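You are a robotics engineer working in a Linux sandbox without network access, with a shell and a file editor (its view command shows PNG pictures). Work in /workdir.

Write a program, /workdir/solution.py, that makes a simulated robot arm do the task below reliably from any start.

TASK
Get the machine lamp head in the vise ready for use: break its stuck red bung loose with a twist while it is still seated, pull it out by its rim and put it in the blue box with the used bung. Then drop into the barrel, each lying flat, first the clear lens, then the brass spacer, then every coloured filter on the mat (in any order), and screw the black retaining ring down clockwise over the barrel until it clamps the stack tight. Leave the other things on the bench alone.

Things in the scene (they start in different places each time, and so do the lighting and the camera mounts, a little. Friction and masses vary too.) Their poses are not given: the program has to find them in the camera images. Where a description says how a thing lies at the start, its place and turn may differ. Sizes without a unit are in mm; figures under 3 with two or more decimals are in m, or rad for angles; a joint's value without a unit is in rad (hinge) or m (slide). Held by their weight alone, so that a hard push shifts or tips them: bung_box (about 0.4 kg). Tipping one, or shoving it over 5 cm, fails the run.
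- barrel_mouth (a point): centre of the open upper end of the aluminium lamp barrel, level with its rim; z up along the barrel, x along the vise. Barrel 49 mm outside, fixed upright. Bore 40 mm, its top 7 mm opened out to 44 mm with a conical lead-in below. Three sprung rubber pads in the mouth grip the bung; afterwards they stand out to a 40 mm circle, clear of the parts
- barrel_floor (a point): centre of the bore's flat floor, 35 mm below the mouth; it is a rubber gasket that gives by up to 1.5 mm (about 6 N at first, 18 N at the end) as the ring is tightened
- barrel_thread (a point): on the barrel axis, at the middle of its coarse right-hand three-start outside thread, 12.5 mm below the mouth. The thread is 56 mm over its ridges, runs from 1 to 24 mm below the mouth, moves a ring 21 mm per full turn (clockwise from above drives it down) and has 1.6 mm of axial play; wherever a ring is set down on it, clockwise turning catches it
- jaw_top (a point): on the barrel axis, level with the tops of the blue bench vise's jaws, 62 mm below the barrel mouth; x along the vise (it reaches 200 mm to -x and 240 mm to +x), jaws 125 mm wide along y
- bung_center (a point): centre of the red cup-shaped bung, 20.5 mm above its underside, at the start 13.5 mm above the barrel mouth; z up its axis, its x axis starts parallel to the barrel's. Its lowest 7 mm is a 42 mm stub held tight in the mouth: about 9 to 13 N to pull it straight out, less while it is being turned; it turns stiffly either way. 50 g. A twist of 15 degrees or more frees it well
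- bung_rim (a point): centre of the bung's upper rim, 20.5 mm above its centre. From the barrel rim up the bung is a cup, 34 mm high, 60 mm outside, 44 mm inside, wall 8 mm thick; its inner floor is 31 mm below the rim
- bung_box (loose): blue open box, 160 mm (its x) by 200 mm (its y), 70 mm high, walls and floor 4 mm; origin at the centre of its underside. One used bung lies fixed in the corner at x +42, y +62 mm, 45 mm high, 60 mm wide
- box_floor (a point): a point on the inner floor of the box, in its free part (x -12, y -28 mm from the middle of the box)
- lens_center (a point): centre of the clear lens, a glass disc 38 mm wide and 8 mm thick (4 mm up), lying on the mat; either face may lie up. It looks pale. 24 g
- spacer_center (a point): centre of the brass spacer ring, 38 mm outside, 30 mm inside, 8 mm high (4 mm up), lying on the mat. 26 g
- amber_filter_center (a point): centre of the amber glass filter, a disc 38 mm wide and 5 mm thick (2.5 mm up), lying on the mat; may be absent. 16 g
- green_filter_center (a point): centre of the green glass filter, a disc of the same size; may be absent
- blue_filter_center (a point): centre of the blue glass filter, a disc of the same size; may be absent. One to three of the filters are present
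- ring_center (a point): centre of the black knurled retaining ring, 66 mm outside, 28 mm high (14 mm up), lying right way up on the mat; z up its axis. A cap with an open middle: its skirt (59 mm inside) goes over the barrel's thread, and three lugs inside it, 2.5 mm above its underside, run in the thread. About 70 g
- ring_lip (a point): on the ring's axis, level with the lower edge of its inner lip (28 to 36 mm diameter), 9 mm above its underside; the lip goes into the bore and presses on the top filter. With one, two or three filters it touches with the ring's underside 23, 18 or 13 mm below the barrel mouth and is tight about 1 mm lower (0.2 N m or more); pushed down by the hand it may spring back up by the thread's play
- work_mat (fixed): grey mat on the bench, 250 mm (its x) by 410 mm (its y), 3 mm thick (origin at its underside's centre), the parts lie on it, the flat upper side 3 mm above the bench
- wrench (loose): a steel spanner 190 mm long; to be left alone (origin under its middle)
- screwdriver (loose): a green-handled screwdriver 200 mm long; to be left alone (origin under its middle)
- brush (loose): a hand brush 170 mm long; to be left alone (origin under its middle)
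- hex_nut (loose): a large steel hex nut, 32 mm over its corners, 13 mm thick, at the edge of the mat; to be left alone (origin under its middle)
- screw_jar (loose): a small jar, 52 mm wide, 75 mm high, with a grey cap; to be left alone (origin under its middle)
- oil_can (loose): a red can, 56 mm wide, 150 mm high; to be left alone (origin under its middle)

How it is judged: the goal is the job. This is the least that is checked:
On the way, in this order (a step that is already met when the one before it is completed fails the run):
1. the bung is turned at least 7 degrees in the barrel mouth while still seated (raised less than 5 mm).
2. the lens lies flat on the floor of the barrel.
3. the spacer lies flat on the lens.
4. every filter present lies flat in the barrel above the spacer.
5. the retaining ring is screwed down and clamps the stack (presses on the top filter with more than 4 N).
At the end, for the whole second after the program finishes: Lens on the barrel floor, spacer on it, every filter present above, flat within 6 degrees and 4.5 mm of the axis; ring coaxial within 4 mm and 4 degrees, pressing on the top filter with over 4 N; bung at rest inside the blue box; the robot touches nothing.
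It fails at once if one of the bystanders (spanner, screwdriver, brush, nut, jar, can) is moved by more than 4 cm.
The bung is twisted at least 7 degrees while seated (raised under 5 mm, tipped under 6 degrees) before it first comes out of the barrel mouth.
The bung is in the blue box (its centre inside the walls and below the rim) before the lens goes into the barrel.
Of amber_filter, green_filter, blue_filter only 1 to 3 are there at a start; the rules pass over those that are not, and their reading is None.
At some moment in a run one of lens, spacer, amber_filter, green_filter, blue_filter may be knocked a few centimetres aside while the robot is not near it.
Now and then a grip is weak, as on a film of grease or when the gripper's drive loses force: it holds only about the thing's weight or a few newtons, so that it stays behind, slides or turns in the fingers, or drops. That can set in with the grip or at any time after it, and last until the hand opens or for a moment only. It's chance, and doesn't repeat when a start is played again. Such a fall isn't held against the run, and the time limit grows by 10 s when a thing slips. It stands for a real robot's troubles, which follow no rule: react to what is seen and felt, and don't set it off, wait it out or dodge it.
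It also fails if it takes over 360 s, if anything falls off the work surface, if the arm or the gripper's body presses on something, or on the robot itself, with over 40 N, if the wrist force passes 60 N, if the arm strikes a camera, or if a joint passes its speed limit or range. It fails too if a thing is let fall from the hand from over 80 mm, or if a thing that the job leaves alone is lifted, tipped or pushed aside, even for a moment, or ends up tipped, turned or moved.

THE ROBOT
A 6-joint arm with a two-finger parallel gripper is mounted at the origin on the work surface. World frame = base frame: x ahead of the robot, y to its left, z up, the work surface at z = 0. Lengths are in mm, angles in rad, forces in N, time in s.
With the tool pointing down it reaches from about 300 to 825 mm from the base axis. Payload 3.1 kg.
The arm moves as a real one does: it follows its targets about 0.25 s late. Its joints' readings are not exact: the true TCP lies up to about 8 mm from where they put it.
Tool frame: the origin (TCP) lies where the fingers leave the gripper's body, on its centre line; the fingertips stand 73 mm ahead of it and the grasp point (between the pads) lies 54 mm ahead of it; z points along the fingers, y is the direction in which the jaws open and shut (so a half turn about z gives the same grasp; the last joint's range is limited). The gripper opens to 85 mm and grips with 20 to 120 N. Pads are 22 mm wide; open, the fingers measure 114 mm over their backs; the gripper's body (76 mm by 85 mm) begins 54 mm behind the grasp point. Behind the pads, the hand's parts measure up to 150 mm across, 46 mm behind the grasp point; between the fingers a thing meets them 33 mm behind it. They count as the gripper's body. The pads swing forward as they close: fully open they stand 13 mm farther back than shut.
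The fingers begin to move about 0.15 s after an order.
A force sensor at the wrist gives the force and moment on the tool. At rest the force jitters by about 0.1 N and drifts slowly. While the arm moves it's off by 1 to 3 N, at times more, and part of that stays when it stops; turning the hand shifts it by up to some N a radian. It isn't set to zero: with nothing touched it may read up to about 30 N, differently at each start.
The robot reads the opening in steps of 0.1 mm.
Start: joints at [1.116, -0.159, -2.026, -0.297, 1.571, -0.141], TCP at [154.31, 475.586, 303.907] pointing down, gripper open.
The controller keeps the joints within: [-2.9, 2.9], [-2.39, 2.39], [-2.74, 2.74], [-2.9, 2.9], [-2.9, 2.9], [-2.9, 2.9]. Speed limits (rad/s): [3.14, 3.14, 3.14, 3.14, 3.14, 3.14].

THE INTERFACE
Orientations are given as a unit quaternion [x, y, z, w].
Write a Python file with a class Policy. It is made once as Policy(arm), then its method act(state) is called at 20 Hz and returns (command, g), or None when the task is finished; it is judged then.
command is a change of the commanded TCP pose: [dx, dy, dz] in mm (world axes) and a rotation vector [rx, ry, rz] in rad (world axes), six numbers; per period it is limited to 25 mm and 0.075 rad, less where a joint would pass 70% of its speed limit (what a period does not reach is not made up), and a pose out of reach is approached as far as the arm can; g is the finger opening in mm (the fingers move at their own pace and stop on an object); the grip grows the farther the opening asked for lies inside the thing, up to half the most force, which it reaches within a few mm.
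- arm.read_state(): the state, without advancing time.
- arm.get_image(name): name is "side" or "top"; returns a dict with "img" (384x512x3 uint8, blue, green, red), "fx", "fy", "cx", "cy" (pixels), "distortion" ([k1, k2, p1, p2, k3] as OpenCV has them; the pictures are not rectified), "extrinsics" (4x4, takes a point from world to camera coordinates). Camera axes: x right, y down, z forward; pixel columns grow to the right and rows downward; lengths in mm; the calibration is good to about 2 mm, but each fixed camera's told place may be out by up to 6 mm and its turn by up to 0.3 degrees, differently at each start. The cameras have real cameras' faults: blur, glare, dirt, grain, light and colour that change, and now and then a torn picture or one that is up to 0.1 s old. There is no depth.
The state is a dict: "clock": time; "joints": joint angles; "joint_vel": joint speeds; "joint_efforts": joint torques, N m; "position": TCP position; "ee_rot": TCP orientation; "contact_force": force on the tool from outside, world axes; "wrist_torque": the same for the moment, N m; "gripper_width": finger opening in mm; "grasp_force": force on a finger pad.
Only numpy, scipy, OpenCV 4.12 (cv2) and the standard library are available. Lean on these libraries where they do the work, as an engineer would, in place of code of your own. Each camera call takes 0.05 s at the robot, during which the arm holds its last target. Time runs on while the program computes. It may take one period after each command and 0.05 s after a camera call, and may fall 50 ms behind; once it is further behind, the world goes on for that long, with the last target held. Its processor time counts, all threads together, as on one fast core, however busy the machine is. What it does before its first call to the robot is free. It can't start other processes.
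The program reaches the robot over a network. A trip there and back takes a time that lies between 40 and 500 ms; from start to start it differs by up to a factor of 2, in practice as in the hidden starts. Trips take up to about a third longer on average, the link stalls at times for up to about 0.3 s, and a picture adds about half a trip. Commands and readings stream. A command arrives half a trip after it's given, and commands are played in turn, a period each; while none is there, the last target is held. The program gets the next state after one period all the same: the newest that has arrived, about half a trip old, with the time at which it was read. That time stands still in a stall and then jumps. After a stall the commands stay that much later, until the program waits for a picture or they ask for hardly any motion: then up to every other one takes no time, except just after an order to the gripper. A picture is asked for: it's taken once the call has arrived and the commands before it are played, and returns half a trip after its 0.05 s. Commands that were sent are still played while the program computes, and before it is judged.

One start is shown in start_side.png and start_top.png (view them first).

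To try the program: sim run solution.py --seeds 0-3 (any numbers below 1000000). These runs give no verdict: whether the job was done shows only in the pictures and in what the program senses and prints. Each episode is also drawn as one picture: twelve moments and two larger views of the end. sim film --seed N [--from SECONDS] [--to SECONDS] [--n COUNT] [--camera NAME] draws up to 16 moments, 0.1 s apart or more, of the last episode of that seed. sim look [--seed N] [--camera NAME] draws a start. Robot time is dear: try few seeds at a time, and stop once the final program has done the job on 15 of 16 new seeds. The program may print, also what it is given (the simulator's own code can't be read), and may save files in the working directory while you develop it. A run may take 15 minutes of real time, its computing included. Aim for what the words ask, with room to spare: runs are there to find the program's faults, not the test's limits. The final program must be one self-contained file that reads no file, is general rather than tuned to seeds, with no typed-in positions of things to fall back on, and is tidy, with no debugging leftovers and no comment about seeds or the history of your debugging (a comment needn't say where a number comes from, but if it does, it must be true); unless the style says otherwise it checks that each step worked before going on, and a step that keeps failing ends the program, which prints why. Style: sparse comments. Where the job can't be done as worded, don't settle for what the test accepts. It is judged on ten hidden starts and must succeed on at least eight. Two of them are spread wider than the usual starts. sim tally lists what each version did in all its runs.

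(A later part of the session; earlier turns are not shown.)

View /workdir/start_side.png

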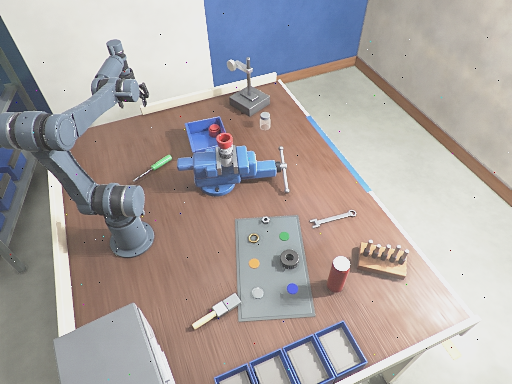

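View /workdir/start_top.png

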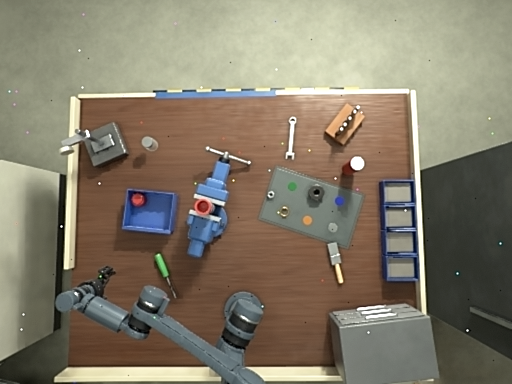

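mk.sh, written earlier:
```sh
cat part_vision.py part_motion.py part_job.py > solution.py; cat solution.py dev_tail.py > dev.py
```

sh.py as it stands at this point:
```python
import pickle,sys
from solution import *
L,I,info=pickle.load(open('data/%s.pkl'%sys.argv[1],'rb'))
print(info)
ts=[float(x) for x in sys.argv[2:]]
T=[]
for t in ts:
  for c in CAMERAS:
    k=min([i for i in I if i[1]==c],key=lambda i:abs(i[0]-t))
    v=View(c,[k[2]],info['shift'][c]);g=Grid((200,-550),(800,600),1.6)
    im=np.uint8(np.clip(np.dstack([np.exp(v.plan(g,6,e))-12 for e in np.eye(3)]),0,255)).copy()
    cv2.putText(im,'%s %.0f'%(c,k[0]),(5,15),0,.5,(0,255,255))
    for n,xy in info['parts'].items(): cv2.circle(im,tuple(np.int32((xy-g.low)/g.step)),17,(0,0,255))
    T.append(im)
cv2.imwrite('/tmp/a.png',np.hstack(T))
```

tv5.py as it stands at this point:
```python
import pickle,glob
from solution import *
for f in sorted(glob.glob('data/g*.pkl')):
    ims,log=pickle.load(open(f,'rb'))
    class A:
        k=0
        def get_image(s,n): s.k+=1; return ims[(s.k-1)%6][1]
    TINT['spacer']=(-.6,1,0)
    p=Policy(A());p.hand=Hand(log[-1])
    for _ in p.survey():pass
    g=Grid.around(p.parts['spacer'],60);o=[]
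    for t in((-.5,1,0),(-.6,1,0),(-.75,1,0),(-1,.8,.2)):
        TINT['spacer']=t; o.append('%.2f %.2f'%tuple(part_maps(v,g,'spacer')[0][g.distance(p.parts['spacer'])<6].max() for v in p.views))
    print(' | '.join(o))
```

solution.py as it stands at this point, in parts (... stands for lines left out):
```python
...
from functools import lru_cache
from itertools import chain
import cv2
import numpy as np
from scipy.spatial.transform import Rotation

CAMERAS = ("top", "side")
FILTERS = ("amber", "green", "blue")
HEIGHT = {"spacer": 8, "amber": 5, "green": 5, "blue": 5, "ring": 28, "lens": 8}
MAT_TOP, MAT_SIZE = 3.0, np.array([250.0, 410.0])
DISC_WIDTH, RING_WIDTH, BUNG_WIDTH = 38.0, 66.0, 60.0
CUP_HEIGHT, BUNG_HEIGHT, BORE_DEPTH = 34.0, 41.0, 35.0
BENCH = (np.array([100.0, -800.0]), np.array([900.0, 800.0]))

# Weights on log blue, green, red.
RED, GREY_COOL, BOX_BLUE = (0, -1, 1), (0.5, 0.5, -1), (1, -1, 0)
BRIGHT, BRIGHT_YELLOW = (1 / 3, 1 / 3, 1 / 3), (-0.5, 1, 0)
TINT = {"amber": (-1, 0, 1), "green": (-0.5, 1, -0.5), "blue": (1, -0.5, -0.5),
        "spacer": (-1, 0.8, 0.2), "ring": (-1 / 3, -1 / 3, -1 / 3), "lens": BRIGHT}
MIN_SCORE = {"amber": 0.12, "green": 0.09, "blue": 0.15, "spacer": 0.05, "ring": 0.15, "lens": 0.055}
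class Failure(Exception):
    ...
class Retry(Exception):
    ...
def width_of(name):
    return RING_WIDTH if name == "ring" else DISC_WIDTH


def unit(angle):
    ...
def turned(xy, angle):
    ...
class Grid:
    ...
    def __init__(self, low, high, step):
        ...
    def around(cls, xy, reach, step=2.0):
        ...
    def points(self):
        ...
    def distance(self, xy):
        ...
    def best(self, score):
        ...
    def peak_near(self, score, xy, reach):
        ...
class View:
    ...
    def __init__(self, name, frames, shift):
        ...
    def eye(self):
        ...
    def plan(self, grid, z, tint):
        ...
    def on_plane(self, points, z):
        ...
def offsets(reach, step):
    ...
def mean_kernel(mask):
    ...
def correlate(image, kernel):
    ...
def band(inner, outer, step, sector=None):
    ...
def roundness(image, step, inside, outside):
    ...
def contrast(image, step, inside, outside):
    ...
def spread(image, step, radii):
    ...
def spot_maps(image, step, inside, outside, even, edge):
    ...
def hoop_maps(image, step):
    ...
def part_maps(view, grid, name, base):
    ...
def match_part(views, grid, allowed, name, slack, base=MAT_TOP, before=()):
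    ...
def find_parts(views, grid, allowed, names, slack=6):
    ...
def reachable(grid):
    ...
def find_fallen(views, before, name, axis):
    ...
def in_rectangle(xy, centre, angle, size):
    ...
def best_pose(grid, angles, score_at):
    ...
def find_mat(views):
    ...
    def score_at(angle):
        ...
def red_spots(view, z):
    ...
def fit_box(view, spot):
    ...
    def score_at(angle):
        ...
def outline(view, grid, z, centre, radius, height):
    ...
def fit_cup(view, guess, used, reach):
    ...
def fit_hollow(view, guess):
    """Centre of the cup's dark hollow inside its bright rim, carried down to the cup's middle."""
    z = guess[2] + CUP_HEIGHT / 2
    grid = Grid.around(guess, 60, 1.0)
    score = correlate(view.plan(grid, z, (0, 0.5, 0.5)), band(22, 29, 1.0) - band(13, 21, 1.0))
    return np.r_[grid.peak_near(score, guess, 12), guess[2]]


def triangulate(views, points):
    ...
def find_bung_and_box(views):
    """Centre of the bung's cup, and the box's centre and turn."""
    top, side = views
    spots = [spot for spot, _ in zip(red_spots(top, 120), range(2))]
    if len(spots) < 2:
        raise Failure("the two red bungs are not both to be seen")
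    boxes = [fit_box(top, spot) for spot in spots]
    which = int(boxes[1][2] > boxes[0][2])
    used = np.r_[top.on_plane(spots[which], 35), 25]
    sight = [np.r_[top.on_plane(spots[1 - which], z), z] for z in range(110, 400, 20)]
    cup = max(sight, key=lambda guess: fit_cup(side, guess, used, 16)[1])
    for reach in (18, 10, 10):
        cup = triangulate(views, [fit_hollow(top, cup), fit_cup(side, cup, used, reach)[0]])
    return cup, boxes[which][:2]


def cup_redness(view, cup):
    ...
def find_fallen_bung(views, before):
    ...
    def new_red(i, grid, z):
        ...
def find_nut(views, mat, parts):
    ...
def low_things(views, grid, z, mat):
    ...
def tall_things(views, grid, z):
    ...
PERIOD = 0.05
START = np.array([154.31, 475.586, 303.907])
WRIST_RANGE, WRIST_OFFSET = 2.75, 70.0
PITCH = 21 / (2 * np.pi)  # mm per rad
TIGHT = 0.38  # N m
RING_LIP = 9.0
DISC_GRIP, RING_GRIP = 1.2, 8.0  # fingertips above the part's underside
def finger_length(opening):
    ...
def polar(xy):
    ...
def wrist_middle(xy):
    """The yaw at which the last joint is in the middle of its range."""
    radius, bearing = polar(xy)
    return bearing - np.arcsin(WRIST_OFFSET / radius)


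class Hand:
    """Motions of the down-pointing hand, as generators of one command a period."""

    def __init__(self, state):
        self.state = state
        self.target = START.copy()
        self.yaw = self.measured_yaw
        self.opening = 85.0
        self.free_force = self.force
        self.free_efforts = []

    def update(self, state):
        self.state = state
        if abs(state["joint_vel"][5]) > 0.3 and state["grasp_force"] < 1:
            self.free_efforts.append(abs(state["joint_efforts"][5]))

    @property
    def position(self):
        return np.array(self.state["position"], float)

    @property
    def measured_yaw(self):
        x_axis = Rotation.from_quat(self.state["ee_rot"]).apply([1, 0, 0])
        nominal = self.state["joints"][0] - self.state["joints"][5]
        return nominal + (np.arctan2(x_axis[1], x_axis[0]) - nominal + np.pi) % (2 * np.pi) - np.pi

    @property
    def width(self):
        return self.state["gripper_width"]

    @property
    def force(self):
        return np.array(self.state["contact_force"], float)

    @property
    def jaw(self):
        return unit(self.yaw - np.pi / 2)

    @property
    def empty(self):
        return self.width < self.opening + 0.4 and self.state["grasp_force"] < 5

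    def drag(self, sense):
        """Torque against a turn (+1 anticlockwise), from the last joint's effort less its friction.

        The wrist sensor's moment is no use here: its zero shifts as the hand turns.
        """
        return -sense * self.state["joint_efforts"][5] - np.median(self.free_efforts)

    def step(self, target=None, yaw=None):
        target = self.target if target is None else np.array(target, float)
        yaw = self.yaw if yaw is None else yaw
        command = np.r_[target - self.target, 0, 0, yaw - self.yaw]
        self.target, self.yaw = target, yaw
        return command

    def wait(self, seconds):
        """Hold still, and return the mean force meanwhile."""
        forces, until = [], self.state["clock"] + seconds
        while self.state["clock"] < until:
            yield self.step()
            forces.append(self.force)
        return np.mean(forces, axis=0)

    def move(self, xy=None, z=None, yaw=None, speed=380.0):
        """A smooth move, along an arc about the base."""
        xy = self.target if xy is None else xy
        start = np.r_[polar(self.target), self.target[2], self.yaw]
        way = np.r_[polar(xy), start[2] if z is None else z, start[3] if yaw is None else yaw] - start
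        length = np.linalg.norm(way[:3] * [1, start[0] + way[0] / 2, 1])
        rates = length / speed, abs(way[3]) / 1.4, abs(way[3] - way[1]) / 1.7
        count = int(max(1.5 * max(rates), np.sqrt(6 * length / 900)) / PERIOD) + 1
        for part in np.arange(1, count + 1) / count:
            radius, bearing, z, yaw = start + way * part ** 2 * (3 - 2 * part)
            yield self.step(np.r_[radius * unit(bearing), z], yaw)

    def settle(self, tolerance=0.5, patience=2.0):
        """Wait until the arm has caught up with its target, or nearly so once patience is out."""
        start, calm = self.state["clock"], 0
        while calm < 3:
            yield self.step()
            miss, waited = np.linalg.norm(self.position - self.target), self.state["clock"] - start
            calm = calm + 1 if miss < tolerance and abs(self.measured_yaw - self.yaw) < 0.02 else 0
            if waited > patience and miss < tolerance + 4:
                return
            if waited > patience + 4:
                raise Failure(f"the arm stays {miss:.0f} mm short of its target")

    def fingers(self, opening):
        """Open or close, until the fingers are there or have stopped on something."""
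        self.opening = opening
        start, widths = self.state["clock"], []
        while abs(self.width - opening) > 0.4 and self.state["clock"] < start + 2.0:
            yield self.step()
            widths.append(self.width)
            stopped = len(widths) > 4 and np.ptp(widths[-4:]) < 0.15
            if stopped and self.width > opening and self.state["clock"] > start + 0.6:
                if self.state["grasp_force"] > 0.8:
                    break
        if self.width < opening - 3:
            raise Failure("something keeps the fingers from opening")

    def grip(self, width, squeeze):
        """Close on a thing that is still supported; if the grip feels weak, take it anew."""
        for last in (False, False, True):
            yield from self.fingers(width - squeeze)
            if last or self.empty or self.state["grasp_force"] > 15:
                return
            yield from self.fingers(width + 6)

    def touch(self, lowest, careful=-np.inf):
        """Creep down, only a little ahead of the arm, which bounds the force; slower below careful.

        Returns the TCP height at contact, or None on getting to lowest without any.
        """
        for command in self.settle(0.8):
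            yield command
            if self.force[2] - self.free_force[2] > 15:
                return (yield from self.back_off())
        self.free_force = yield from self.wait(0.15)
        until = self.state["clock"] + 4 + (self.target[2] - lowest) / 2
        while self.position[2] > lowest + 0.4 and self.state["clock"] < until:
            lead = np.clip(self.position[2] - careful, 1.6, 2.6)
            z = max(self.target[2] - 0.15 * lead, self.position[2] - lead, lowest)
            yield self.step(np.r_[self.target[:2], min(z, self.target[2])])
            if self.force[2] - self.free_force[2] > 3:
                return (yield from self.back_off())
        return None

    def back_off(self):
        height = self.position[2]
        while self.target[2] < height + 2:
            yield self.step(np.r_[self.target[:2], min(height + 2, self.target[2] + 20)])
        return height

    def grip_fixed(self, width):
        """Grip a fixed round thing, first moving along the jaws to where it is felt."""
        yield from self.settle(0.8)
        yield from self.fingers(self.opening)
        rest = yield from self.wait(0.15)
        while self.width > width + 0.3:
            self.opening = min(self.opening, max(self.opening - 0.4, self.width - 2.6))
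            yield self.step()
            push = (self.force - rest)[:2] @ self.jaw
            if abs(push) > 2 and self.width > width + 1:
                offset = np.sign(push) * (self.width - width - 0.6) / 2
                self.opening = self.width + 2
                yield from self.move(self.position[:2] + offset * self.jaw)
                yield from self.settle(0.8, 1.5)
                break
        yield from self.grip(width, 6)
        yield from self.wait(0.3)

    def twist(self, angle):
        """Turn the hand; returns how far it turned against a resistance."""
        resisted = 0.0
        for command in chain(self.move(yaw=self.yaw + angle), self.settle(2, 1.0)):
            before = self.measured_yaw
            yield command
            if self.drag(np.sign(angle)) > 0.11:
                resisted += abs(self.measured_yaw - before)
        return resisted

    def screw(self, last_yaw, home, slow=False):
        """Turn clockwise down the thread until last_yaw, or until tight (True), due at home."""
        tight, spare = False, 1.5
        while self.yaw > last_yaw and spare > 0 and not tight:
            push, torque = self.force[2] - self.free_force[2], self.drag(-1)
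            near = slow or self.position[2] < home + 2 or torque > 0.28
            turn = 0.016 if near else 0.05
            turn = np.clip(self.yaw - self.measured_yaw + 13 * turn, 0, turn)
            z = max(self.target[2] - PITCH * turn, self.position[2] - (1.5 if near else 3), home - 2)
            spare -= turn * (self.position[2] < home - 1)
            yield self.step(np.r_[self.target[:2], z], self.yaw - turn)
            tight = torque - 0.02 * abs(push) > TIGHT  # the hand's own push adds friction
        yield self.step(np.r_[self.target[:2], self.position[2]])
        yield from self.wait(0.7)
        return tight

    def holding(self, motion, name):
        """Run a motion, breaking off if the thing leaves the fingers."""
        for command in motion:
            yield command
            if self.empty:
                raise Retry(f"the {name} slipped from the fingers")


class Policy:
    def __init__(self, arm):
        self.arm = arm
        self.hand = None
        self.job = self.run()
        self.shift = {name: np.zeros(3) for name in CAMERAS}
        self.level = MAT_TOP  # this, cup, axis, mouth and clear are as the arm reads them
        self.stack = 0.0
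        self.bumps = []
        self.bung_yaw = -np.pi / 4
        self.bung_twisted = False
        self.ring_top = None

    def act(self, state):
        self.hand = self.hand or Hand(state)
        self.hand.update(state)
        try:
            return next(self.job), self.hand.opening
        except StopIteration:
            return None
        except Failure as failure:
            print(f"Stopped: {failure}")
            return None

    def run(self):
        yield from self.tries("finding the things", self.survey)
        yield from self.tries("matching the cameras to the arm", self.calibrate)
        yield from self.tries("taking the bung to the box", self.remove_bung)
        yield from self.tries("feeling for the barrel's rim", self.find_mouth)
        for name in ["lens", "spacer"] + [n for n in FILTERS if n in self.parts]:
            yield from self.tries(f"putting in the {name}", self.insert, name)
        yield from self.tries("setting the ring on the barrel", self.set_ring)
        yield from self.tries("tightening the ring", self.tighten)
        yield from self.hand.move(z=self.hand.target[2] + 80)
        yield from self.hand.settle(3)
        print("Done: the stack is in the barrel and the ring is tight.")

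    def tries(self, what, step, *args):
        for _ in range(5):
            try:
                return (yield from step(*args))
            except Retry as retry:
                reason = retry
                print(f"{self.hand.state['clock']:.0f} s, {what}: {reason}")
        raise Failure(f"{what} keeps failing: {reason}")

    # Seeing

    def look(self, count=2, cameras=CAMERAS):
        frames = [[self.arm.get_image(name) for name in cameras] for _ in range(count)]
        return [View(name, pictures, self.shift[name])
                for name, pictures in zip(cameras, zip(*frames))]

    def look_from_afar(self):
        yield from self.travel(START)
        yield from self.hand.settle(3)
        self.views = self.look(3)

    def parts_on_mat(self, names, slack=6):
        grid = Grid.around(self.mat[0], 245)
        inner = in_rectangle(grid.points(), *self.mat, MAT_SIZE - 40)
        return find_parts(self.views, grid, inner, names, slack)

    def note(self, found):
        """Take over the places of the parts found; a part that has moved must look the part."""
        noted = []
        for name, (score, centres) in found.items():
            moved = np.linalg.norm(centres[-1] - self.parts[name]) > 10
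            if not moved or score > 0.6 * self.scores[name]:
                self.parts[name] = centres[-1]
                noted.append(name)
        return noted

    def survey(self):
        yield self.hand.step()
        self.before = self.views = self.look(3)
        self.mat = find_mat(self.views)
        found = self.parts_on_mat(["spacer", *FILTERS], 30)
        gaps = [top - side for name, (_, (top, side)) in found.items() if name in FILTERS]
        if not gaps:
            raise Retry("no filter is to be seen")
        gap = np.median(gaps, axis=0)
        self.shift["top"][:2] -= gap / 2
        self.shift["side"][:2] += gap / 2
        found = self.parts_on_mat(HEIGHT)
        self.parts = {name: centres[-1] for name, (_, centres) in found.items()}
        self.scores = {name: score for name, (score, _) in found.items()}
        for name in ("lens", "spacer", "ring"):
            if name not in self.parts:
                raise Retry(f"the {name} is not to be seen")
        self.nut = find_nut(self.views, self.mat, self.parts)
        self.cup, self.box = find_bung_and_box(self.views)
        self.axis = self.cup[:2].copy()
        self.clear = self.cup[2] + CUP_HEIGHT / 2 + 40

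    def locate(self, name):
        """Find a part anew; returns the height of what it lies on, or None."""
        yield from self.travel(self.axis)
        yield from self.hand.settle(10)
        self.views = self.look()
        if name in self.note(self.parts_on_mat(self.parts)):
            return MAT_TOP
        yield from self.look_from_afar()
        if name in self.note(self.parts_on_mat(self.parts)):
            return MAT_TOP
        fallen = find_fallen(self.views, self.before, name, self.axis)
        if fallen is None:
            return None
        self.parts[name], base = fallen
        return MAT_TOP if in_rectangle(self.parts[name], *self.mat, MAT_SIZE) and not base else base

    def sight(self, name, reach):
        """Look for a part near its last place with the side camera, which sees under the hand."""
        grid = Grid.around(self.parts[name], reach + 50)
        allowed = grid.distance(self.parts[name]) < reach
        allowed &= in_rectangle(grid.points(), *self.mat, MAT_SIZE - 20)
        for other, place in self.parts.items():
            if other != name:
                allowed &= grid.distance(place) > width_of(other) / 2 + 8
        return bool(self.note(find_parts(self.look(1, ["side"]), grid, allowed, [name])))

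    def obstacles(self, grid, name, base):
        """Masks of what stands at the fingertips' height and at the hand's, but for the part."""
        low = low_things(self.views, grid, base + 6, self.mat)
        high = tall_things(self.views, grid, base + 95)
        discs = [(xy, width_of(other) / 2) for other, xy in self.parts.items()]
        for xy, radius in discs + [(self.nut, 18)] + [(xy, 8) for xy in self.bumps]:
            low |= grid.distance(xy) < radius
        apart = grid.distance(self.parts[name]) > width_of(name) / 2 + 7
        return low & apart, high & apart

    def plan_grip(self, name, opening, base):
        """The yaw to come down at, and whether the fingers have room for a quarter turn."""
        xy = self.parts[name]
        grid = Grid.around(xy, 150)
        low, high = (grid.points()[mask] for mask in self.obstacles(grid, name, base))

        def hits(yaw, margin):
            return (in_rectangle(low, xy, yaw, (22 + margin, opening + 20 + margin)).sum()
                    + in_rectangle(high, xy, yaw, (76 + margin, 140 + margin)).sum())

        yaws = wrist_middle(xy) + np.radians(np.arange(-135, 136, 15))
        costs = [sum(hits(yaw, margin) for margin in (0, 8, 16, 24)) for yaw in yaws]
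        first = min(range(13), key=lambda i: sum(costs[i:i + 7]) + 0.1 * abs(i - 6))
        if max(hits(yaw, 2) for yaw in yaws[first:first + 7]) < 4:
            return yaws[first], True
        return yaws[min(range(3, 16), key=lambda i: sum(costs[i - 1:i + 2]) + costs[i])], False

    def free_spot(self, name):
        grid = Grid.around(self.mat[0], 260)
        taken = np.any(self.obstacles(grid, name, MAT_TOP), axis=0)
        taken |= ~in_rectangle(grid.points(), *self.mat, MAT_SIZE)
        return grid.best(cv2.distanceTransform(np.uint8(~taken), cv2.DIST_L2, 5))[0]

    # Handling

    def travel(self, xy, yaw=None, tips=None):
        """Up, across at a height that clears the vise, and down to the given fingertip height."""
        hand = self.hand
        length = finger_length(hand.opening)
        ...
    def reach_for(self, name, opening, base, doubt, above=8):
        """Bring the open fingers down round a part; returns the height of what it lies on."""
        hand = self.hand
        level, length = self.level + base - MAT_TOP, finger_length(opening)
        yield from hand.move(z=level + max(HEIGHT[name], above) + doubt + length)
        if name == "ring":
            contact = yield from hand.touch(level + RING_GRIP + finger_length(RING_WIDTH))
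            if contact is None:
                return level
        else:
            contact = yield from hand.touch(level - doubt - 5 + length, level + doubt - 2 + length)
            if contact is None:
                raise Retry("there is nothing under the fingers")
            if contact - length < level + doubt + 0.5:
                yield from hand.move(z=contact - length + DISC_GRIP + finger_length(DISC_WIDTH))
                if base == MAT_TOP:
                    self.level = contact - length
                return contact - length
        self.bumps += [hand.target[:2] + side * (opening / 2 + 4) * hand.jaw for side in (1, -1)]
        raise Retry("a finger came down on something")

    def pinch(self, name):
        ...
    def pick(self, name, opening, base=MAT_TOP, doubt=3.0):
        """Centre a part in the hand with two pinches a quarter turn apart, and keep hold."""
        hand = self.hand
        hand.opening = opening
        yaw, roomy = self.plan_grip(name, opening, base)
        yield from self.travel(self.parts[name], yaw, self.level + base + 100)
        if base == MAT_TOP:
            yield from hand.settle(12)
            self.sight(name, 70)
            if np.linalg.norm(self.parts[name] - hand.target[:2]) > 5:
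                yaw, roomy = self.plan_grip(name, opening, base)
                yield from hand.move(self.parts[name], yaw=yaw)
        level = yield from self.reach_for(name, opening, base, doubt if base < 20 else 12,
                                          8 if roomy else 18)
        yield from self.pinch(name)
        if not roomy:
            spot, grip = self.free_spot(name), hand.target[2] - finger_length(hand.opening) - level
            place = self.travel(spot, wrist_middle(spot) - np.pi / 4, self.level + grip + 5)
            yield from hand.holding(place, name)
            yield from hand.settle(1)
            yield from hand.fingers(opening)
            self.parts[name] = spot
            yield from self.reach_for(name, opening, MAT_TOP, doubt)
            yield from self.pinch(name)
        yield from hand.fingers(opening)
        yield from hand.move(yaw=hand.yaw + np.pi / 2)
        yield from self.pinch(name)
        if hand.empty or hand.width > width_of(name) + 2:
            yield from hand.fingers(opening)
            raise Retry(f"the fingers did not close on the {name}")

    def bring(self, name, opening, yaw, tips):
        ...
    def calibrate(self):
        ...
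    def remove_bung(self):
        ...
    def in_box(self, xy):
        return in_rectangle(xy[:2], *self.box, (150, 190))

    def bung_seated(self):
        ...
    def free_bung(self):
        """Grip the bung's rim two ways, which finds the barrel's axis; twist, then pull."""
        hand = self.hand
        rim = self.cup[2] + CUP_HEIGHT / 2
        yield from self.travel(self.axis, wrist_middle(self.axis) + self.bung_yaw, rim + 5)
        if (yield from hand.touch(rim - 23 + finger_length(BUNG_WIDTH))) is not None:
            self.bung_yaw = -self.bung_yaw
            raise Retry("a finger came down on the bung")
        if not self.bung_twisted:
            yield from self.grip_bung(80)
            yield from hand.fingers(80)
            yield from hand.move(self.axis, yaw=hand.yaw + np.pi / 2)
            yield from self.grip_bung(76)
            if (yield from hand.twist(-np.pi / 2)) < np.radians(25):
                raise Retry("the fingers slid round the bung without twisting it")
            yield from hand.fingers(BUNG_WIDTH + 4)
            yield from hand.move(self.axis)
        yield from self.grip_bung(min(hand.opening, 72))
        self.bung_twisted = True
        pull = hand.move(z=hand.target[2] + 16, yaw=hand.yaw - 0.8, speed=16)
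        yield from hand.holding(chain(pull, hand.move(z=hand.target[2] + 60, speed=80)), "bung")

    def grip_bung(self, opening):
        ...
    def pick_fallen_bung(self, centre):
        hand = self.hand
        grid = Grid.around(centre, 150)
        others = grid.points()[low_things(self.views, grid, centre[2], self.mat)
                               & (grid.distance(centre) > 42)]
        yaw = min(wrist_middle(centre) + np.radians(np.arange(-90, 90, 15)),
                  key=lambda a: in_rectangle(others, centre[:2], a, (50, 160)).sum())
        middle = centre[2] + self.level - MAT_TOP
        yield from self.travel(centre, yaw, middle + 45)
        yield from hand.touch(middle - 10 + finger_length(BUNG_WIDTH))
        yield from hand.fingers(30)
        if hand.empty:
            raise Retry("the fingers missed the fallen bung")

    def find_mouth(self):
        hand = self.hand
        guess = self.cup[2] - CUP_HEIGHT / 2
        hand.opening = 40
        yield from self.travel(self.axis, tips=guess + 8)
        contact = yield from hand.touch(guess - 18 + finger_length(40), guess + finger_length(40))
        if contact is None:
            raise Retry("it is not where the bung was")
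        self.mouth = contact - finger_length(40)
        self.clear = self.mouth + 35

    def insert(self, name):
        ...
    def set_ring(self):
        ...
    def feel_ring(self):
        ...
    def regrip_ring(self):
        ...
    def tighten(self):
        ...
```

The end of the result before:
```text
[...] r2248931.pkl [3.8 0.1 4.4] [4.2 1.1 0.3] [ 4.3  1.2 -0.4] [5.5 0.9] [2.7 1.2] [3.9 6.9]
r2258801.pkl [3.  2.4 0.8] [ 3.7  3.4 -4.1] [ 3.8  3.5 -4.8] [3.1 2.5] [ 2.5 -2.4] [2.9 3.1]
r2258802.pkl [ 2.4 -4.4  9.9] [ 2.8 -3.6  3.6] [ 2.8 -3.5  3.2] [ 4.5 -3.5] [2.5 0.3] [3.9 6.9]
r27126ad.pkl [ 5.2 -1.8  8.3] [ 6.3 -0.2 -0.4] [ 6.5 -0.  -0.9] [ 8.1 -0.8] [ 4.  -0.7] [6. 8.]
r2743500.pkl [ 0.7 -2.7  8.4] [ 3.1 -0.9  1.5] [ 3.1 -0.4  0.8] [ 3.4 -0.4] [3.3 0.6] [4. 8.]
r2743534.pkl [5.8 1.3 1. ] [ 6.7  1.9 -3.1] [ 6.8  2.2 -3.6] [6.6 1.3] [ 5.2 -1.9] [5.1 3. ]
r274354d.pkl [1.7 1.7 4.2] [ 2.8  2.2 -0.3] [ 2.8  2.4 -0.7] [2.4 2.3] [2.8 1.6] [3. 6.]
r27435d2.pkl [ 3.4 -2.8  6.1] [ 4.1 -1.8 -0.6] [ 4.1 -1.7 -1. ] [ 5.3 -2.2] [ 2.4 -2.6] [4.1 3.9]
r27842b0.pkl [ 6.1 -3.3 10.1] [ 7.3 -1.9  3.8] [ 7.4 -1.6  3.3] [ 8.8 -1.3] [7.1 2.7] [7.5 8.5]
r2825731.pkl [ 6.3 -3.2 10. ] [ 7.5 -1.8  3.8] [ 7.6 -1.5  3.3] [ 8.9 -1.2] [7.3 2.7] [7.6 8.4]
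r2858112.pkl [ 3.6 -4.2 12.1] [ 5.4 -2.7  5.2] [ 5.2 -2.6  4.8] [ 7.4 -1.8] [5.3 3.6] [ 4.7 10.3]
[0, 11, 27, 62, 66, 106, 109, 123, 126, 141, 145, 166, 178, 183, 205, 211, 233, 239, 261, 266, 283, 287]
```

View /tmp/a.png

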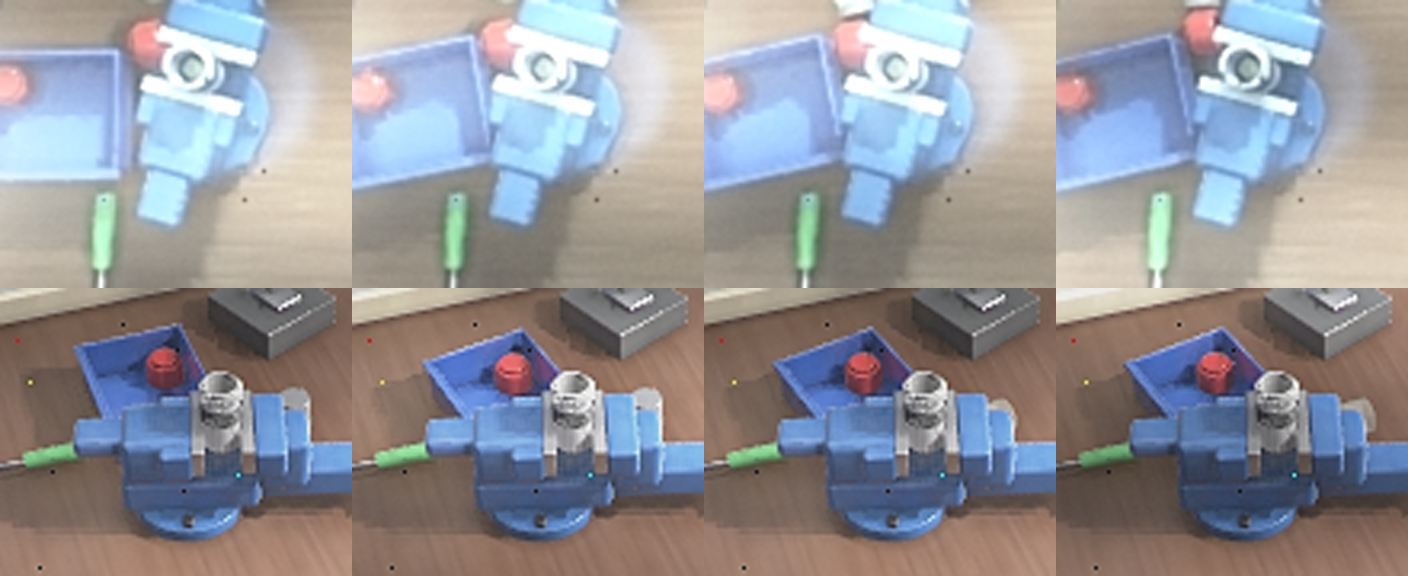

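```bash
cd /workdir; python3 - <<'E'
s=open('part_vision.py').read()
s=s.replace('''    for reach in (18, 10, 10):
        cup = triangulate(views, [fit_hollow(top, cup), fit_cup(side, cup, used, reach)[0]])
''','''    for reach in (18, 10):
        cup = triangulate(views, [fit_hollow(top, cup), fit_cup(side, cup, used, reach)[0]])
    for _ in range(2):
        cup = triangulate(views, [fit_hollow(view, cup) for view in views])
''').replace("view.plan(grid, z, (0, 0.5, 0.5))","view.plan(grid, z, (0, 0.25, 0.75))")
s=s.replace('''    return RING_WIDTH if name == "ring" else DISC_WIDTH''','''    return {"ring": RING_WIDTH, "bung": BUNG_WIDTH}.get(name, DISC_WIDTH)''')
open('part_vision.py','w').write(s)

s=open('part_motion.py').read()
s=s.replace('''            if self.force[2] - self.free_force[2] > 15:''','''            if self.pushed(15, 22):''').replace('''            if self.force[2] - self.free_force[2] > 3:''','''            if self.pushed(3, 12):''')
s=s.replace('''    def step(self''','''    def pushed(self, up, aside):
        change = self.force - self.free_force
        return change[2] > up or np.linalg.norm(change[:2]) > aside

    def step(self''')
open('part_motion.py','w').write(s)

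s=open('part_job.py').read()
a=s.index('    def obstacles');b=s.index('    # Handling')
s=s[:a]+'''    def obstacles(self, grid, name, xy, base):
        """Masks of what stands at the fingertips' height and at the hand's, but for the thing."""
        low = low_things(self.views, grid, base + 6, self.mat)
        discs = [(place, width_of(other) / 2) for other, place in self.parts.items()]
        for place, radius in discs + [(self.nut, 18)] + [(place, 8) for place in self.bumps]:
            low |= grid.distance(place) < radius
        high = tall_things(self.views, grid, base + 95)
        high |= grid.distance(self.axis) < (62 if base < 80 else 30)
        if base < 20:
            high |= in_rectangle(grid.points(), *self.box, BOX_SIZE - 20)
        apart = grid.distance(xy) > width_of(name) / 2 + 7
        return low & apart, high & apart

    def plan_grip(self, name, xy, opening, base):
        """The yaw to come down at, and whether the fingers have room for a quarter turn."""
        grid = Grid.around(xy, 150)
        low, high = (grid.points()[mask] for mask in self.obstacles(grid, name, xy, base))

        def hand_hits(yaw, margin):
            return in_rectangle(high, xy, yaw, (76 + margin, 140 + margin)).sum()

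        def hits(yaw, margin):
            fingers = in_rectangle(low, xy, yaw, (22 + margin, opening + 20 + margin)).sum()
            return fingers + hand_hits(yaw, margin)

        yaws = wrist_middle(xy) + np.radians(np.arange(-135, 136, 15))
        costs = [sum(hits(yaw, margin) for margin in (0, 8, 16, 24)) for yaw in yaws]
        first = min(range(13), key=lambda i: sum(costs[i:i + 7]) + 0.1 * abs(i - 6))
        if max(hits(yaw, 2) for yaw in yaws[first:first + 7]) < 4:
            return yaws[first], True
        yaw = yaws[min(range(3, 16), key=lambda i: sum(costs[i - 1:i + 2]) + costs[i])]
        if hand_hits(yaw, -10) > 40:
            raise Failure(f"the {name} lies where there is no room for the hand")
        return yaw, False

    def free_spot(self, name):
        grid = Grid.around(self.mat[0], 260)
        taken = np.any(self.obstacles(grid, name, self.parts[name], MAT_TOP), axis=0)
        taken |= ~in_rectangle(grid.points(), *self.mat, MAT_SIZE)
        return grid.best(cv2.distanceTransform(np.uint8(~taken), cv2.DIST_L2, 5))[0]

'''+s[b:]
s=s.replace("self.plan_grip(name, opening, base)","self.plan_grip(name, self.parts[name], opening, base)")
a=s.index('        grid = Grid.around(centre, 150)');b=s.index('        middle = centre[2]')
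s=s[:a]+'''        yaw, _ = self.plan_grip("bung", centre[:2], 85, centre[2] - BUNG_HEIGHT / 2)
'''+s[b:]
s=s.replace('''        yield from hand.touch(middle - 10 + finger_length(BUNG_WIDTH))
''','''        contact = yield from hand.touch(middle - 10 + finger_length(BUNG_WIDTH))
        if contact is not None and contact > middle + 5 + finger_length(BUNG_WIDTH):
            self.note_bump()
            raise Retry("the hand came down on something")
''')
s=s.replace('''        self.bumps += [hand.target[:2] + side * (opening / 2 + 4) * hand.jaw for side in (1, -1)]
        raise Retry("a finger came down on something")
''','''        self.note_bump()
        raise Retry("a finger came down on something")

    def note_bump(self):
        hand = self.hand
        self.bumps += [hand.target[:2] + side * (hand.opening / 2 + 4) * hand.jaw for side in (1, -1)]
''')
s=s.replace("self.bung_yaw, rim + 5)","self.bung_yaw, rim + 8)").replace("rim - 23 +","rim - 19 +").replace("tips=guess + 8","tips=guess + 10").replace("guess - 18 + finger_length(40), guess + finger_length(40)","guess - 16 + finger_length(40), guess + 4 + finger_length(40)")
s=s.replace("*self.box, (150, 190))","*self.box, BOX_SIZE - 10)")
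open('part_job.py','w').write(s)
s=open('part_vision.py').read()
s=s.replace("DISC_WIDTH, RING_WIDTH,","BOX_SIZE = np.array([160.0, 200.0])\nDISC_WIDTH, RING_WIDTH,",1)
open('part_vision.py','w').write(s)
E
sh mk.sh; cat > tc.py <<'E'
import pickle,glob
from solution import *
np.set_printoptions(precision=1,suppress=True,linewidth=200)
def mk(f,t):
    L,I,info=pickle.load(open('data/%s.pkl'%f,'rb'))
    V=lambda a,b:[View(c,[i[2] for i in I if i[1]==c and a<=i[0]<=b],info['shift'][c]) for c in CAMERAS]
    p=Policy(None);p.__dict__.update(info);p.views=V(t-1,t+1);p.before=V(0,1);p.nut=np.zeros(2);return p
def t(p,*a):
    try: print(a[0],a[1],p.plan_grip(*a))
    except Failure as e: print(a[0],a[1],e)
p=mk('r2858112',66);b=find_fallen_bung(p.views,p.before);t(p,'bung',b[:2],85,b[2]-20)
p=mk('r27842b0',92);xy,base=find_fallen(p.views,p.before,'lens',p.axis);t(p,'lens',xy,60,base)
for f in sorted(glob.glob('data/g*.pkl')):
    ims,log=pickle.load(open(f,'rb'))
    class A:
        k=0
        def get_image(s,n): s.k+=1; return ims[(s.k-1)%6][1]
    p=Policy(A());p.hand=Hand(log[-1])
    for _ in p.survey():pass
    print('%.0f'%p.cup[2],''.join('.' if p.plan_grip(n,xy,85 if n=='ring' else 60,3)[1] else 'C' for n,xy in p.parts.items()),end=' | ')
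E
python3 tc.py; cat solution.py | sed -n '/^class Policy/,$p'
```

```text
bung [576. 336.] (np.float64(-0.8860893726105834), False)
lens [561.8 119.7] the lens lies where there is no room for the hand
227 .... | 228 .... | 228 ...... | 228 .... | 224 ..... | 228 .... | 232 ..... | 230 ...... | 225 ..... | 228 .... | 232 .... | 233 .... | 231 ..... | 229 ...... | 228 ...... | 226 ...... | class Policy:
    def __init__(self, arm):
        self.arm = arm
        self.hand = None
        self.job = self.run()
        self.shift = {name: np.zeros(3) for name in CAMERAS}
        self.level = MAT_TOP  # this, cup, axis, mouth and clear are as the arm reads them
        self.stack = 0.0
        self.bumps = []
        self.bung_yaw = -np.pi / 4
        self.bung_twisted = False
        self.ring_top = None

    def act(self, state):
        self.hand = self.hand or Hand(state)
        self.hand.update(state)
        try:
            return next(self.job), self.hand.opening
        except StopIteration:
            return None
        except Failure as failure:
            print(f"Stopped: {failure}")
            return None

    def run(self):
        yield from self.tries("finding the things", self.survey)
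        yield from self.tries("matching the cameras to the arm", self.calibrate)
        yield from self.tries("taking the bung to the box", self.remove_bung)
        yield from self.tries("feeling for the barrel's rim", self.find_mouth)
        for name in ["lens", "spacer"] + [n for n in FILTERS if n in self.parts]:
            yield from self.tries(f"putting in the {name}", self.insert, name)
        yield from self.tries("setting the ring on the barrel", self.set_ring)
        yield from self.tries("tightening the ring", self.tighten)
        yield from self.hand.move(z=self.hand.target[2] + 80)
        yield from self.hand.settle(3)
        print("Done: the stack is in the barrel and the ring is tight.")

    def tries(self, what, step, *args):
        for _ in range(5):
            try:
                return (yield from step(*args))
            except Retry as retry:
                reason = retry
                print(f"{self.hand.state['clock']:.0f} s, {what}: {reason}")
        raise Failure(f"{what} keeps failing: {reason}")

    # Seeing

    def look(self, count=2, cameras=CAMERAS):
        frames = [[self.arm.get_image(name) for name in cameras] for _ in range(count)]
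        return [View(name, pictures, self.shift[name])
                for name, pictures in zip(cameras, zip(*frames))]

    def look_from_afar(self):
        yield from self.travel(START)
        yield from self.hand.settle(3)
        self.views = self.look(3)

    def parts_on_mat(self, names, slack=6):
        grid = Grid.around(self.mat[0], 245)
        inner = in_rectangle(grid.points(), *self.mat, MAT_SIZE - 40)
        return find_parts(self.views, grid, inner, names, slack)

    def note(self, found):
        """Take over the places of the parts found; a part that has moved must look the part."""
        noted = []
        for name, (score, centres) in found.items():
            moved = np.linalg.norm(centres[-1] - self.parts[name]) > 10
            if not moved or score > 0.6 * self.scores[name]:
                self.parts[name] = centres[-1]
                noted.append(name)
        return noted

    def survey(self):
        yield self.hand.step()
        self.before = self.views = self.look(3)
        self.mat = find_mat(self.views)
        found = self.parts_on_mat(["spacer", *FILTERS], 30)
        gaps = [top - side for name, (_, (top, side)) in found.items() if name in FILTERS]
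        if not gaps:
            raise Retry("no filter is to be seen")
        gap = np.median(gaps, axis=0)
        self.shift["top"][:2] -= gap / 2
        self.shift["side"][:2] += gap / 2
        found = self.parts_on_mat(HEIGHT)
        self.parts = {name: centres[-1] for name, (_, centres) in found.items()}
        self.scores = {name: score for name, (score, _) in found.items()}
        for name in ("lens", "spacer", "ring"):
            if name not in self.parts:
                raise Retry(f"the {name} is not to be seen")
        self.nut = find_nut(self.views, self.mat, self.parts)
        self.cup, self.box = find_bung_and_box(self.views)
        self.axis = self.cup[:2].copy()
        self.clear = self.cup[2] + CUP_HEIGHT / 2 + 40

    def locate(self, name):
        """Find a part anew; returns the height of what it lies on, or None."""
        yield from self.travel(self.axis)
        yield from self.hand.settle(10)
        self.views = self.look()
        if name in self.note(self.parts_on_mat(self.parts)):
            return MAT_TOP
        yield from self.look_from_afar()
        if name in self.note(self.parts_on_mat(self.parts)):
            return MAT_TOP
        fallen = find_fallen(self.views, self.before, name, self.axis)
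        if fallen is None:
            return None
        self.parts[name], base = fallen
        return MAT_TOP if in_rectangle(self.parts[name], *self.mat, MAT_SIZE) and not base else base

    def sight(self, name, reach):
        """Look for a part near its last place with the side camera, which sees under the hand."""
        grid = Grid.around(self.parts[name], reach + 50)
        allowed = grid.distance(self.parts[name]) < reach
        allowed &= in_rectangle(grid.points(), *self.mat, MAT_SIZE - 20)
        for other, place in self.parts.items():
            if other != name:
                allowed &= grid.distance(place) > width_of(other) / 2 + 8
        return bool(self.note(find_parts(self.look(1, ["side"]), grid, allowed, [name])))

    def obstacles(self, grid, name, xy, base):
        """Masks of what stands at the fingertips' height and at the hand's, but for the thing."""
        low = low_things(self.views, grid, base + 6, self.mat)
        discs = [(place, width_of(other) / 2) for other, place in self.parts.items()]
        for place, radius in discs + [(self.nut, 18)] + [(place, 8) for place in self.bumps]:
            low |= grid.distance(place) < radius
        high = tall_things(self.views, grid, base + 95)
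        high |= grid.distance(self.axis) < (62 if base < 80 else 30)
        if base < 20:
            high |= in_rectangle(grid.points(), *self.box, BOX_SIZE - 20)
        apart = grid.distance(xy) > width_of(name) / 2 + 7
        return low & apart, high & apart

    def plan_grip(self, name, xy, opening, base):
        """The yaw to come down at, and whether the fingers have room for a quarter turn."""
        grid = Grid.around(xy, 150)
        low, high = (grid.points()[mask] for mask in self.obstacles(grid, name, xy, base))

        def hand_hits(yaw, margin):
            return in_rectangle(high, xy, yaw, (76 + margin, 140 + margin)).sum()

        def hits(yaw, margin):
            fingers = in_rectangle(low, xy, yaw, (22 + margin, opening + 20 + margin)).sum()
            return fingers + hand_hits(yaw, margin)

        yaws = wrist_middle(xy) + np.radians(np.arange(-135, 136, 15))
        costs = [sum(hits(yaw, margin) for margin in (0, 8, 16, 24)) for yaw in yaws]
        first = min(range(13), key=lambda i: sum(costs[i:i + 7]) + 0.1 * abs(i - 6))
        if max(hits(yaw, 2) for yaw in yaws[first:first + 7]) < 4:
            return yaws[first], True
        yaw = yaws[min(range(3, 16), key=lambda i: sum(costs[i - 1:i + 2]) + costs[i])]
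        if hand_hits(yaw, -10) > 40:
            raise Failure(f"the {name} lies where there is no room for the hand")
        return yaw, False

    def free_spot(self, name):
        grid = Grid.around(self.mat[0], 260)
        taken = np.any(self.obstacles(grid, name, self.parts[name], MAT_TOP), axis=0)
        taken |= ~in_rectangle(grid.points(), *self.mat, MAT_SIZE)
        return grid.best(cv2.distanceTransform(np.uint8(~taken), cv2.DIST_L2, 5))[0]

    # Handling

    def travel(self, xy, yaw=None, tips=None):
        """Up, across at a height that clears the vise, and down to the given fingertip height."""
        hand = self.hand
        length = finger_length(hand.opening)
        far = np.linalg.norm(hand.target[:2] - xy[:2]) > 1
        if far or yaw is not None:
            yield from hand.move(z=max(hand.target[2], self.clear + length))
            yield from hand.move(xy, yaw=wrist_middle(xy) if yaw is None else yaw)
        yield from hand.move(z=(self.clear if tips is None else tips) + length)

    def reach_for(self, name, opening, base, doubt, above=8):
        """Bring the open fingers down round a part; returns the height of what it lies on."""
        hand = self.hand
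        level, length = self.level + base - MAT_TOP, finger_length(opening)
        yield from hand.move(z=level + max(HEIGHT[name], above) + doubt + length)
        if name == "ring":
            contact = yield from hand.touch(level + RING_GRIP + finger_length(RING_WIDTH))
            if contact is None:
                return level
        else:
            contact = yield from hand.touch(level - doubt - 5 + length, level + doubt - 2 + length)
            if contact is None:
                raise Retry("there is nothing under the fingers")
            if contact - length < level + doubt + 0.5:
                yield from hand.move(z=contact - length + DISC_GRIP + finger_length(DISC_WIDTH))
                if base == MAT_TOP:
                    self.level = contact - length
                return contact - length
        self.note_bump()
        raise Retry("a finger came down on something")

    def note_bump(self):
        hand = self.hand
        self.bumps += [hand.target[:2] + side * (hand.opening / 2 + 4) * hand.jaw for side in (1, -1)]

    def pinch(self, name):
        hand = self.hand
        yield from hand.settle(0.6, 1.5)
        yield from hand.grip(width_of(name), 6 if name == "ring" else 3.5)

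    def pick(self, name, opening, base=MAT_TOP, doubt=3.0):
        """Centre a part in the hand with two pinches a quarter turn apart, and keep hold."""
        hand = self.hand
        hand.opening = opening
        yaw, roomy = self.plan_grip(name, self.parts[name], opening, base)
        yield from self.travel(self.parts[name], yaw, self.level + base + 100)
        if base == MAT_TOP:
            yield from hand.settle(12)
            self.sight(name, 70)
            if np.linalg.norm(self.parts[name] - hand.target[:2]) > 5:
                yaw, roomy = self.plan_grip(name, self.parts[name], opening, base)
                yield from hand.move(self.parts[name], yaw=yaw)
        level = yield from self.reach_for(name, opening, base, doubt if base < 20 else 12,
                                          8 if roomy else 18)
        yield from self.pinch(name)
        if not roomy:
            spot, grip = self.free_spot(name), hand.target[2] - finger_length(hand.opening) - level
            place = self.travel(spot, wrist_middle(spot) - np.pi / 4, self.level + grip + 5)
            yield from hand.holding(place, name)
            yield from hand.settle(1)
            yield from hand.fingers(opening)
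            self.parts[name] = spot
            yield from self.reach_for(name, opening, MAT_TOP, doubt)
            yield from self.pinch(name)
        yield from hand.fingers(opening)
        yield from hand.move(yaw=hand.yaw + np.pi / 2)
        yield from self.pinch(name)
        if hand.empty or hand.width > width_of(name) + 2:
            yield from hand.fingers(opening)
            raise Retry(f"the fingers did not close on the {name}")

    def bring(self, name, opening, yaw, tips):
        """Carry a part to over the barrel (True); False if it may have fallen there by itself."""
        hand = self.hand
        base = yield from self.locate(name)
        if base is None:
            yield from self.travel(self.axis, yaw)
            return False
        yield from self.pick(name, opening, base)
        try:
            yield from hand.holding(chain(self.travel(self.axis, yaw, tips), hand.settle(0.4)), name)
        except Retry:
            if np.linalg.norm(hand.position[:2] - self.axis) > 4:
                raise
            yield from hand.move(self.axis, yaw=yaw)
            return False
        return True

    # The job

    def calibrate(self):
        """Centre a filter under the hand; where it is then seen gives the cameras' error."""
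        hand = self.hand
        if not np.allclose(hand.target, START):
            yield from self.look_from_afar()
            self.note(self.parts_on_mat(self.parts))
        name = min((n for n in FILTERS if n in self.parts),
                   key=lambda n: np.linalg.norm(self.parts[n] - self.axis))
        yield from self.pick(name, 82, doubt=10)
        place = hand.position[:2]
        yield from hand.fingers(50)
        yield from hand.move(z=hand.target[2] + 105)
        yield from hand.settle(8)
        seen = [self.parts[name] for _ in range(3) if self.sight(name, 30)]
        if len(seen) < 2:
            raise Retry(f"the {name} filter is not seen after centring it")
        error = place - np.median(seen, axis=0)
        for shift in self.shift.values():
            shift[:2] += error
        self.parts = {n: xy + error for n, xy in self.parts.items()} | {name: place}
        self.mat = self.mat[0] + error, self.mat[1]
        self.box = self.box[0] + error, self.box[1]
        self.cup += np.r_[error, self.level - MAT_TOP]
        self.axis += error
        self.nut += error

    def remove_bung(self):
        hand = self.hand
        centre, angle = self.box
        yield from hand.fingers(85)
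        if not self.bung_twisted or (yield from self.bung_seated()):
            yield from self.free_bung()
        else:
            yield from self.look_from_afar()
            fallen = find_fallen_bung(self.views, self.before)
            if fallen is None:
                raise Retry("the bung is not to be seen")
            if fallen[2] < 80 and self.in_box(fallen):
                self.before = self.views
                return
            yield from self.pick_fallen_bung(fallen)
        place = centre + turned((-16, -12), angle)
        yaw = wrist_middle(place) + (angle - wrist_middle(place) + np.pi / 2) % np.pi - np.pi / 2
        yield from hand.holding(self.travel(place, yaw, self.level + 45), "bung")
        yield from hand.holding(hand.settle(3), "bung")
        yield from hand.fingers(70)
        yield from self.look_from_afar()
        seen = find_fallen_bung(self.views, self.before)
        if seen is not None and not self.in_box(self.views[0].on_plane(seen, 22)):
            raise Retry("the bung did not stay in the box")
        self.before = self.views

    def in_box(self, xy):
        return in_rectangle(xy[:2], *self.box, BOX_SIZE - 10)

    def bung_seated(self):
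        yield from self.travel(self.axis, tips=self.clear + 20)
        yield from self.hand.settle(5)
        side, = self.look(3, ["side"])
        return cup_redness(side, self.cup) > 0.5 * cup_redness(self.before[1], self.cup)

    def free_bung(self):
        """Grip the bung's rim two ways, which finds the barrel's axis; twist, then pull."""
        hand = self.hand
        rim = self.cup[2] + CUP_HEIGHT / 2
        yield from self.travel(self.axis, wrist_middle(self.axis) + self.bung_yaw, rim + 8)
        if (yield from hand.touch(rim - 19 + finger_length(BUNG_WIDTH))) is not None:
            self.bung_yaw = -self.bung_yaw
            raise Retry("a finger came down on the bung")
        if not self.bung_twisted:
            yield from self.grip_bung(80)
            yield from hand.fingers(80)
            yield from hand.move(self.axis, yaw=hand.yaw + np.pi / 2)
            yield from self.grip_bung(76)
            if (yield from hand.twist(-np.pi / 2)) < np.radians(25):
                raise Retry("the fingers slid round the bung without twisting it")
            yield from hand.fingers(BUNG_WIDTH + 4)
            yield from hand.move(self.axis)
        yield from self.grip_bung(min(hand.opening, 72))
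        self.bung_twisted = True
        pull = hand.move(z=hand.target[2] + 16, yaw=hand.yaw - 0.8, speed=16)
        yield from hand.holding(chain(pull, hand.move(z=hand.target[2] + 60, speed=80)), "bung")

    def grip_bung(self, opening):
        hand = self.hand
        hand.opening = opening
        yield from hand.grip_fixed(BUNG_WIDTH)
        if hand.empty:
            raise Retry("the bung is not between the fingers")
        if not self.bung_twisted:
            self.axis += hand.jaw * ((hand.position[:2] - self.axis) @ hand.jaw)

    def pick_fallen_bung(self, centre):
        hand = self.hand
        yaw, _ = self.plan_grip("bung", centre[:2], 85, centre[2] - BUNG_HEIGHT / 2)
        middle = centre[2] + self.level - MAT_TOP
        yield from self.travel(centre, yaw, middle + 45)
        contact = yield from hand.touch(middle - 10 + finger_length(BUNG_WIDTH))
        if contact is not None and contact > middle + 5 + finger_length(BUNG_WIDTH):
            self.note_bump()
            raise Retry("the hand came down on something")
        yield from hand.fingers(30)
        if hand.empty:
            raise Retry("the fingers missed the fallen bung")

    def find_mouth(self):
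        hand = self.hand
        guess = self.cup[2] - CUP_HEIGHT / 2
        hand.opening = 40
        yield from self.travel(self.axis, tips=guess + 10)
        contact = yield from hand.touch(guess - 16 + finger_length(40), guess + 4 + finger_length(40))
        if contact is None:
            raise Retry("it is not where the bung was")
        self.mouth = contact - finger_length(40)
        self.clear = self.mouth + 35

    def insert(self, name):
        """Drop a disc into the bore, then feel with the shut fingers that it lies flat."""
        hand = self.hand
        carried = yield from self.bring(name, 60, wrist_middle(self.axis), self.mouth + 2)
        if carried:
            yield from hand.fingers(44)
        yield from hand.fingers(0)
        yield from hand.move(z=min(hand.target[2], self.mouth + 8 + finger_length(0)))
        top = self.mouth - BORE_DEPTH + self.stack + HEIGHT[name] + finger_length(0)
        hollow = name == "spacer"  # lying flat, it lets the fingers through
        for turn in (1.0, -2.0, None):
            contact = yield from hand.touch(top - (0 if hollow else 3.5))
            if contact is None or contact < top + 2:
                break
            if turn is None:
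                raise Failure(f"the {name} will not lie flat in the barrel")
            yield from hand.move(z=contact + 4, yaw=hand.yaw + turn)
        if contact is None and not hollow:
            raise Retry(f"the {name} is not in the barrel")
        self.stack += HEIGHT[name]
        del self.parts[name]

    def set_ring(self):
        hand = self.hand
        yaw = wrist_middle(self.axis) + WRIST_RANGE
        if (yield from self.bring("ring", 85, yaw, self.mouth + RING_GRIP + 12)):
            lowest = self.mouth + RING_GRIP - 13 + finger_length(RING_WIDTH)
            contact = yield from hand.touch(lowest)
            if contact is not None and not hand.empty:
                return
        yield from self.feel_ring()

    def feel_ring(self):
        """Let go, and feel how far the top of the ring's wall stands above the barrel's mouth."""
        hand = self.hand
        opening = RING_WIDTH - 7
        mouth = self.mouth + finger_length(opening)
        yield from hand.fingers(80)
        yield from hand.move(z=mouth + HEIGHT["ring"] + 4)
        yield from hand.settle(1.5)
        yield from hand.fingers(opening)
        contact = yield from hand.touch(mouth)
        if contact is None:
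            raise Retry("the ring is not on the barrel")
        self.ring_top = contact - mouth

    def regrip_ring(self):
        hand = self.hand
        yield from hand.move(z=hand.target[2] + 6)
        yield from hand.settle(2)
        yield from hand.fingers(85)
        yield from hand.move(yaw=wrist_middle(self.axis) + WRIST_RANGE)
        underside = self.mouth + self.ring_top - HEIGHT["ring"]
        yield from hand.move(z=underside + RING_GRIP + finger_length(RING_WIDTH))
        yield from self.pinch("ring")

    def tighten(self):
        hand = self.hand
        middle = wrist_middle(self.axis)
        depth = BORE_DEPTH - self.stack + RING_LIP + 1
        home = self.mouth - depth + RING_GRIP + finger_length(RING_WIDTH)
        if self.ring_top is not None:
            yield from self.regrip_ring()
        tight = yield from hand.screw(middle - WRIST_RANGE, home)
        if not tight:
            yield from hand.fingers(78)
            yield from hand.move(yaw=middle + WRIST_RANGE)
            yield from self.pinch("ring")
            tight = yield from hand.screw(middle - WRIST_RANGE, home, slow=True)
        yield from self.feel_ring()
        proud = self.ring_top - (HEIGHT["ring"] - depth)
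        if not tight or proud > 0.9:
            raise Retry(f"it stands {proud:.1f} mm high" + ("" if tight else " and is not tight"))
```

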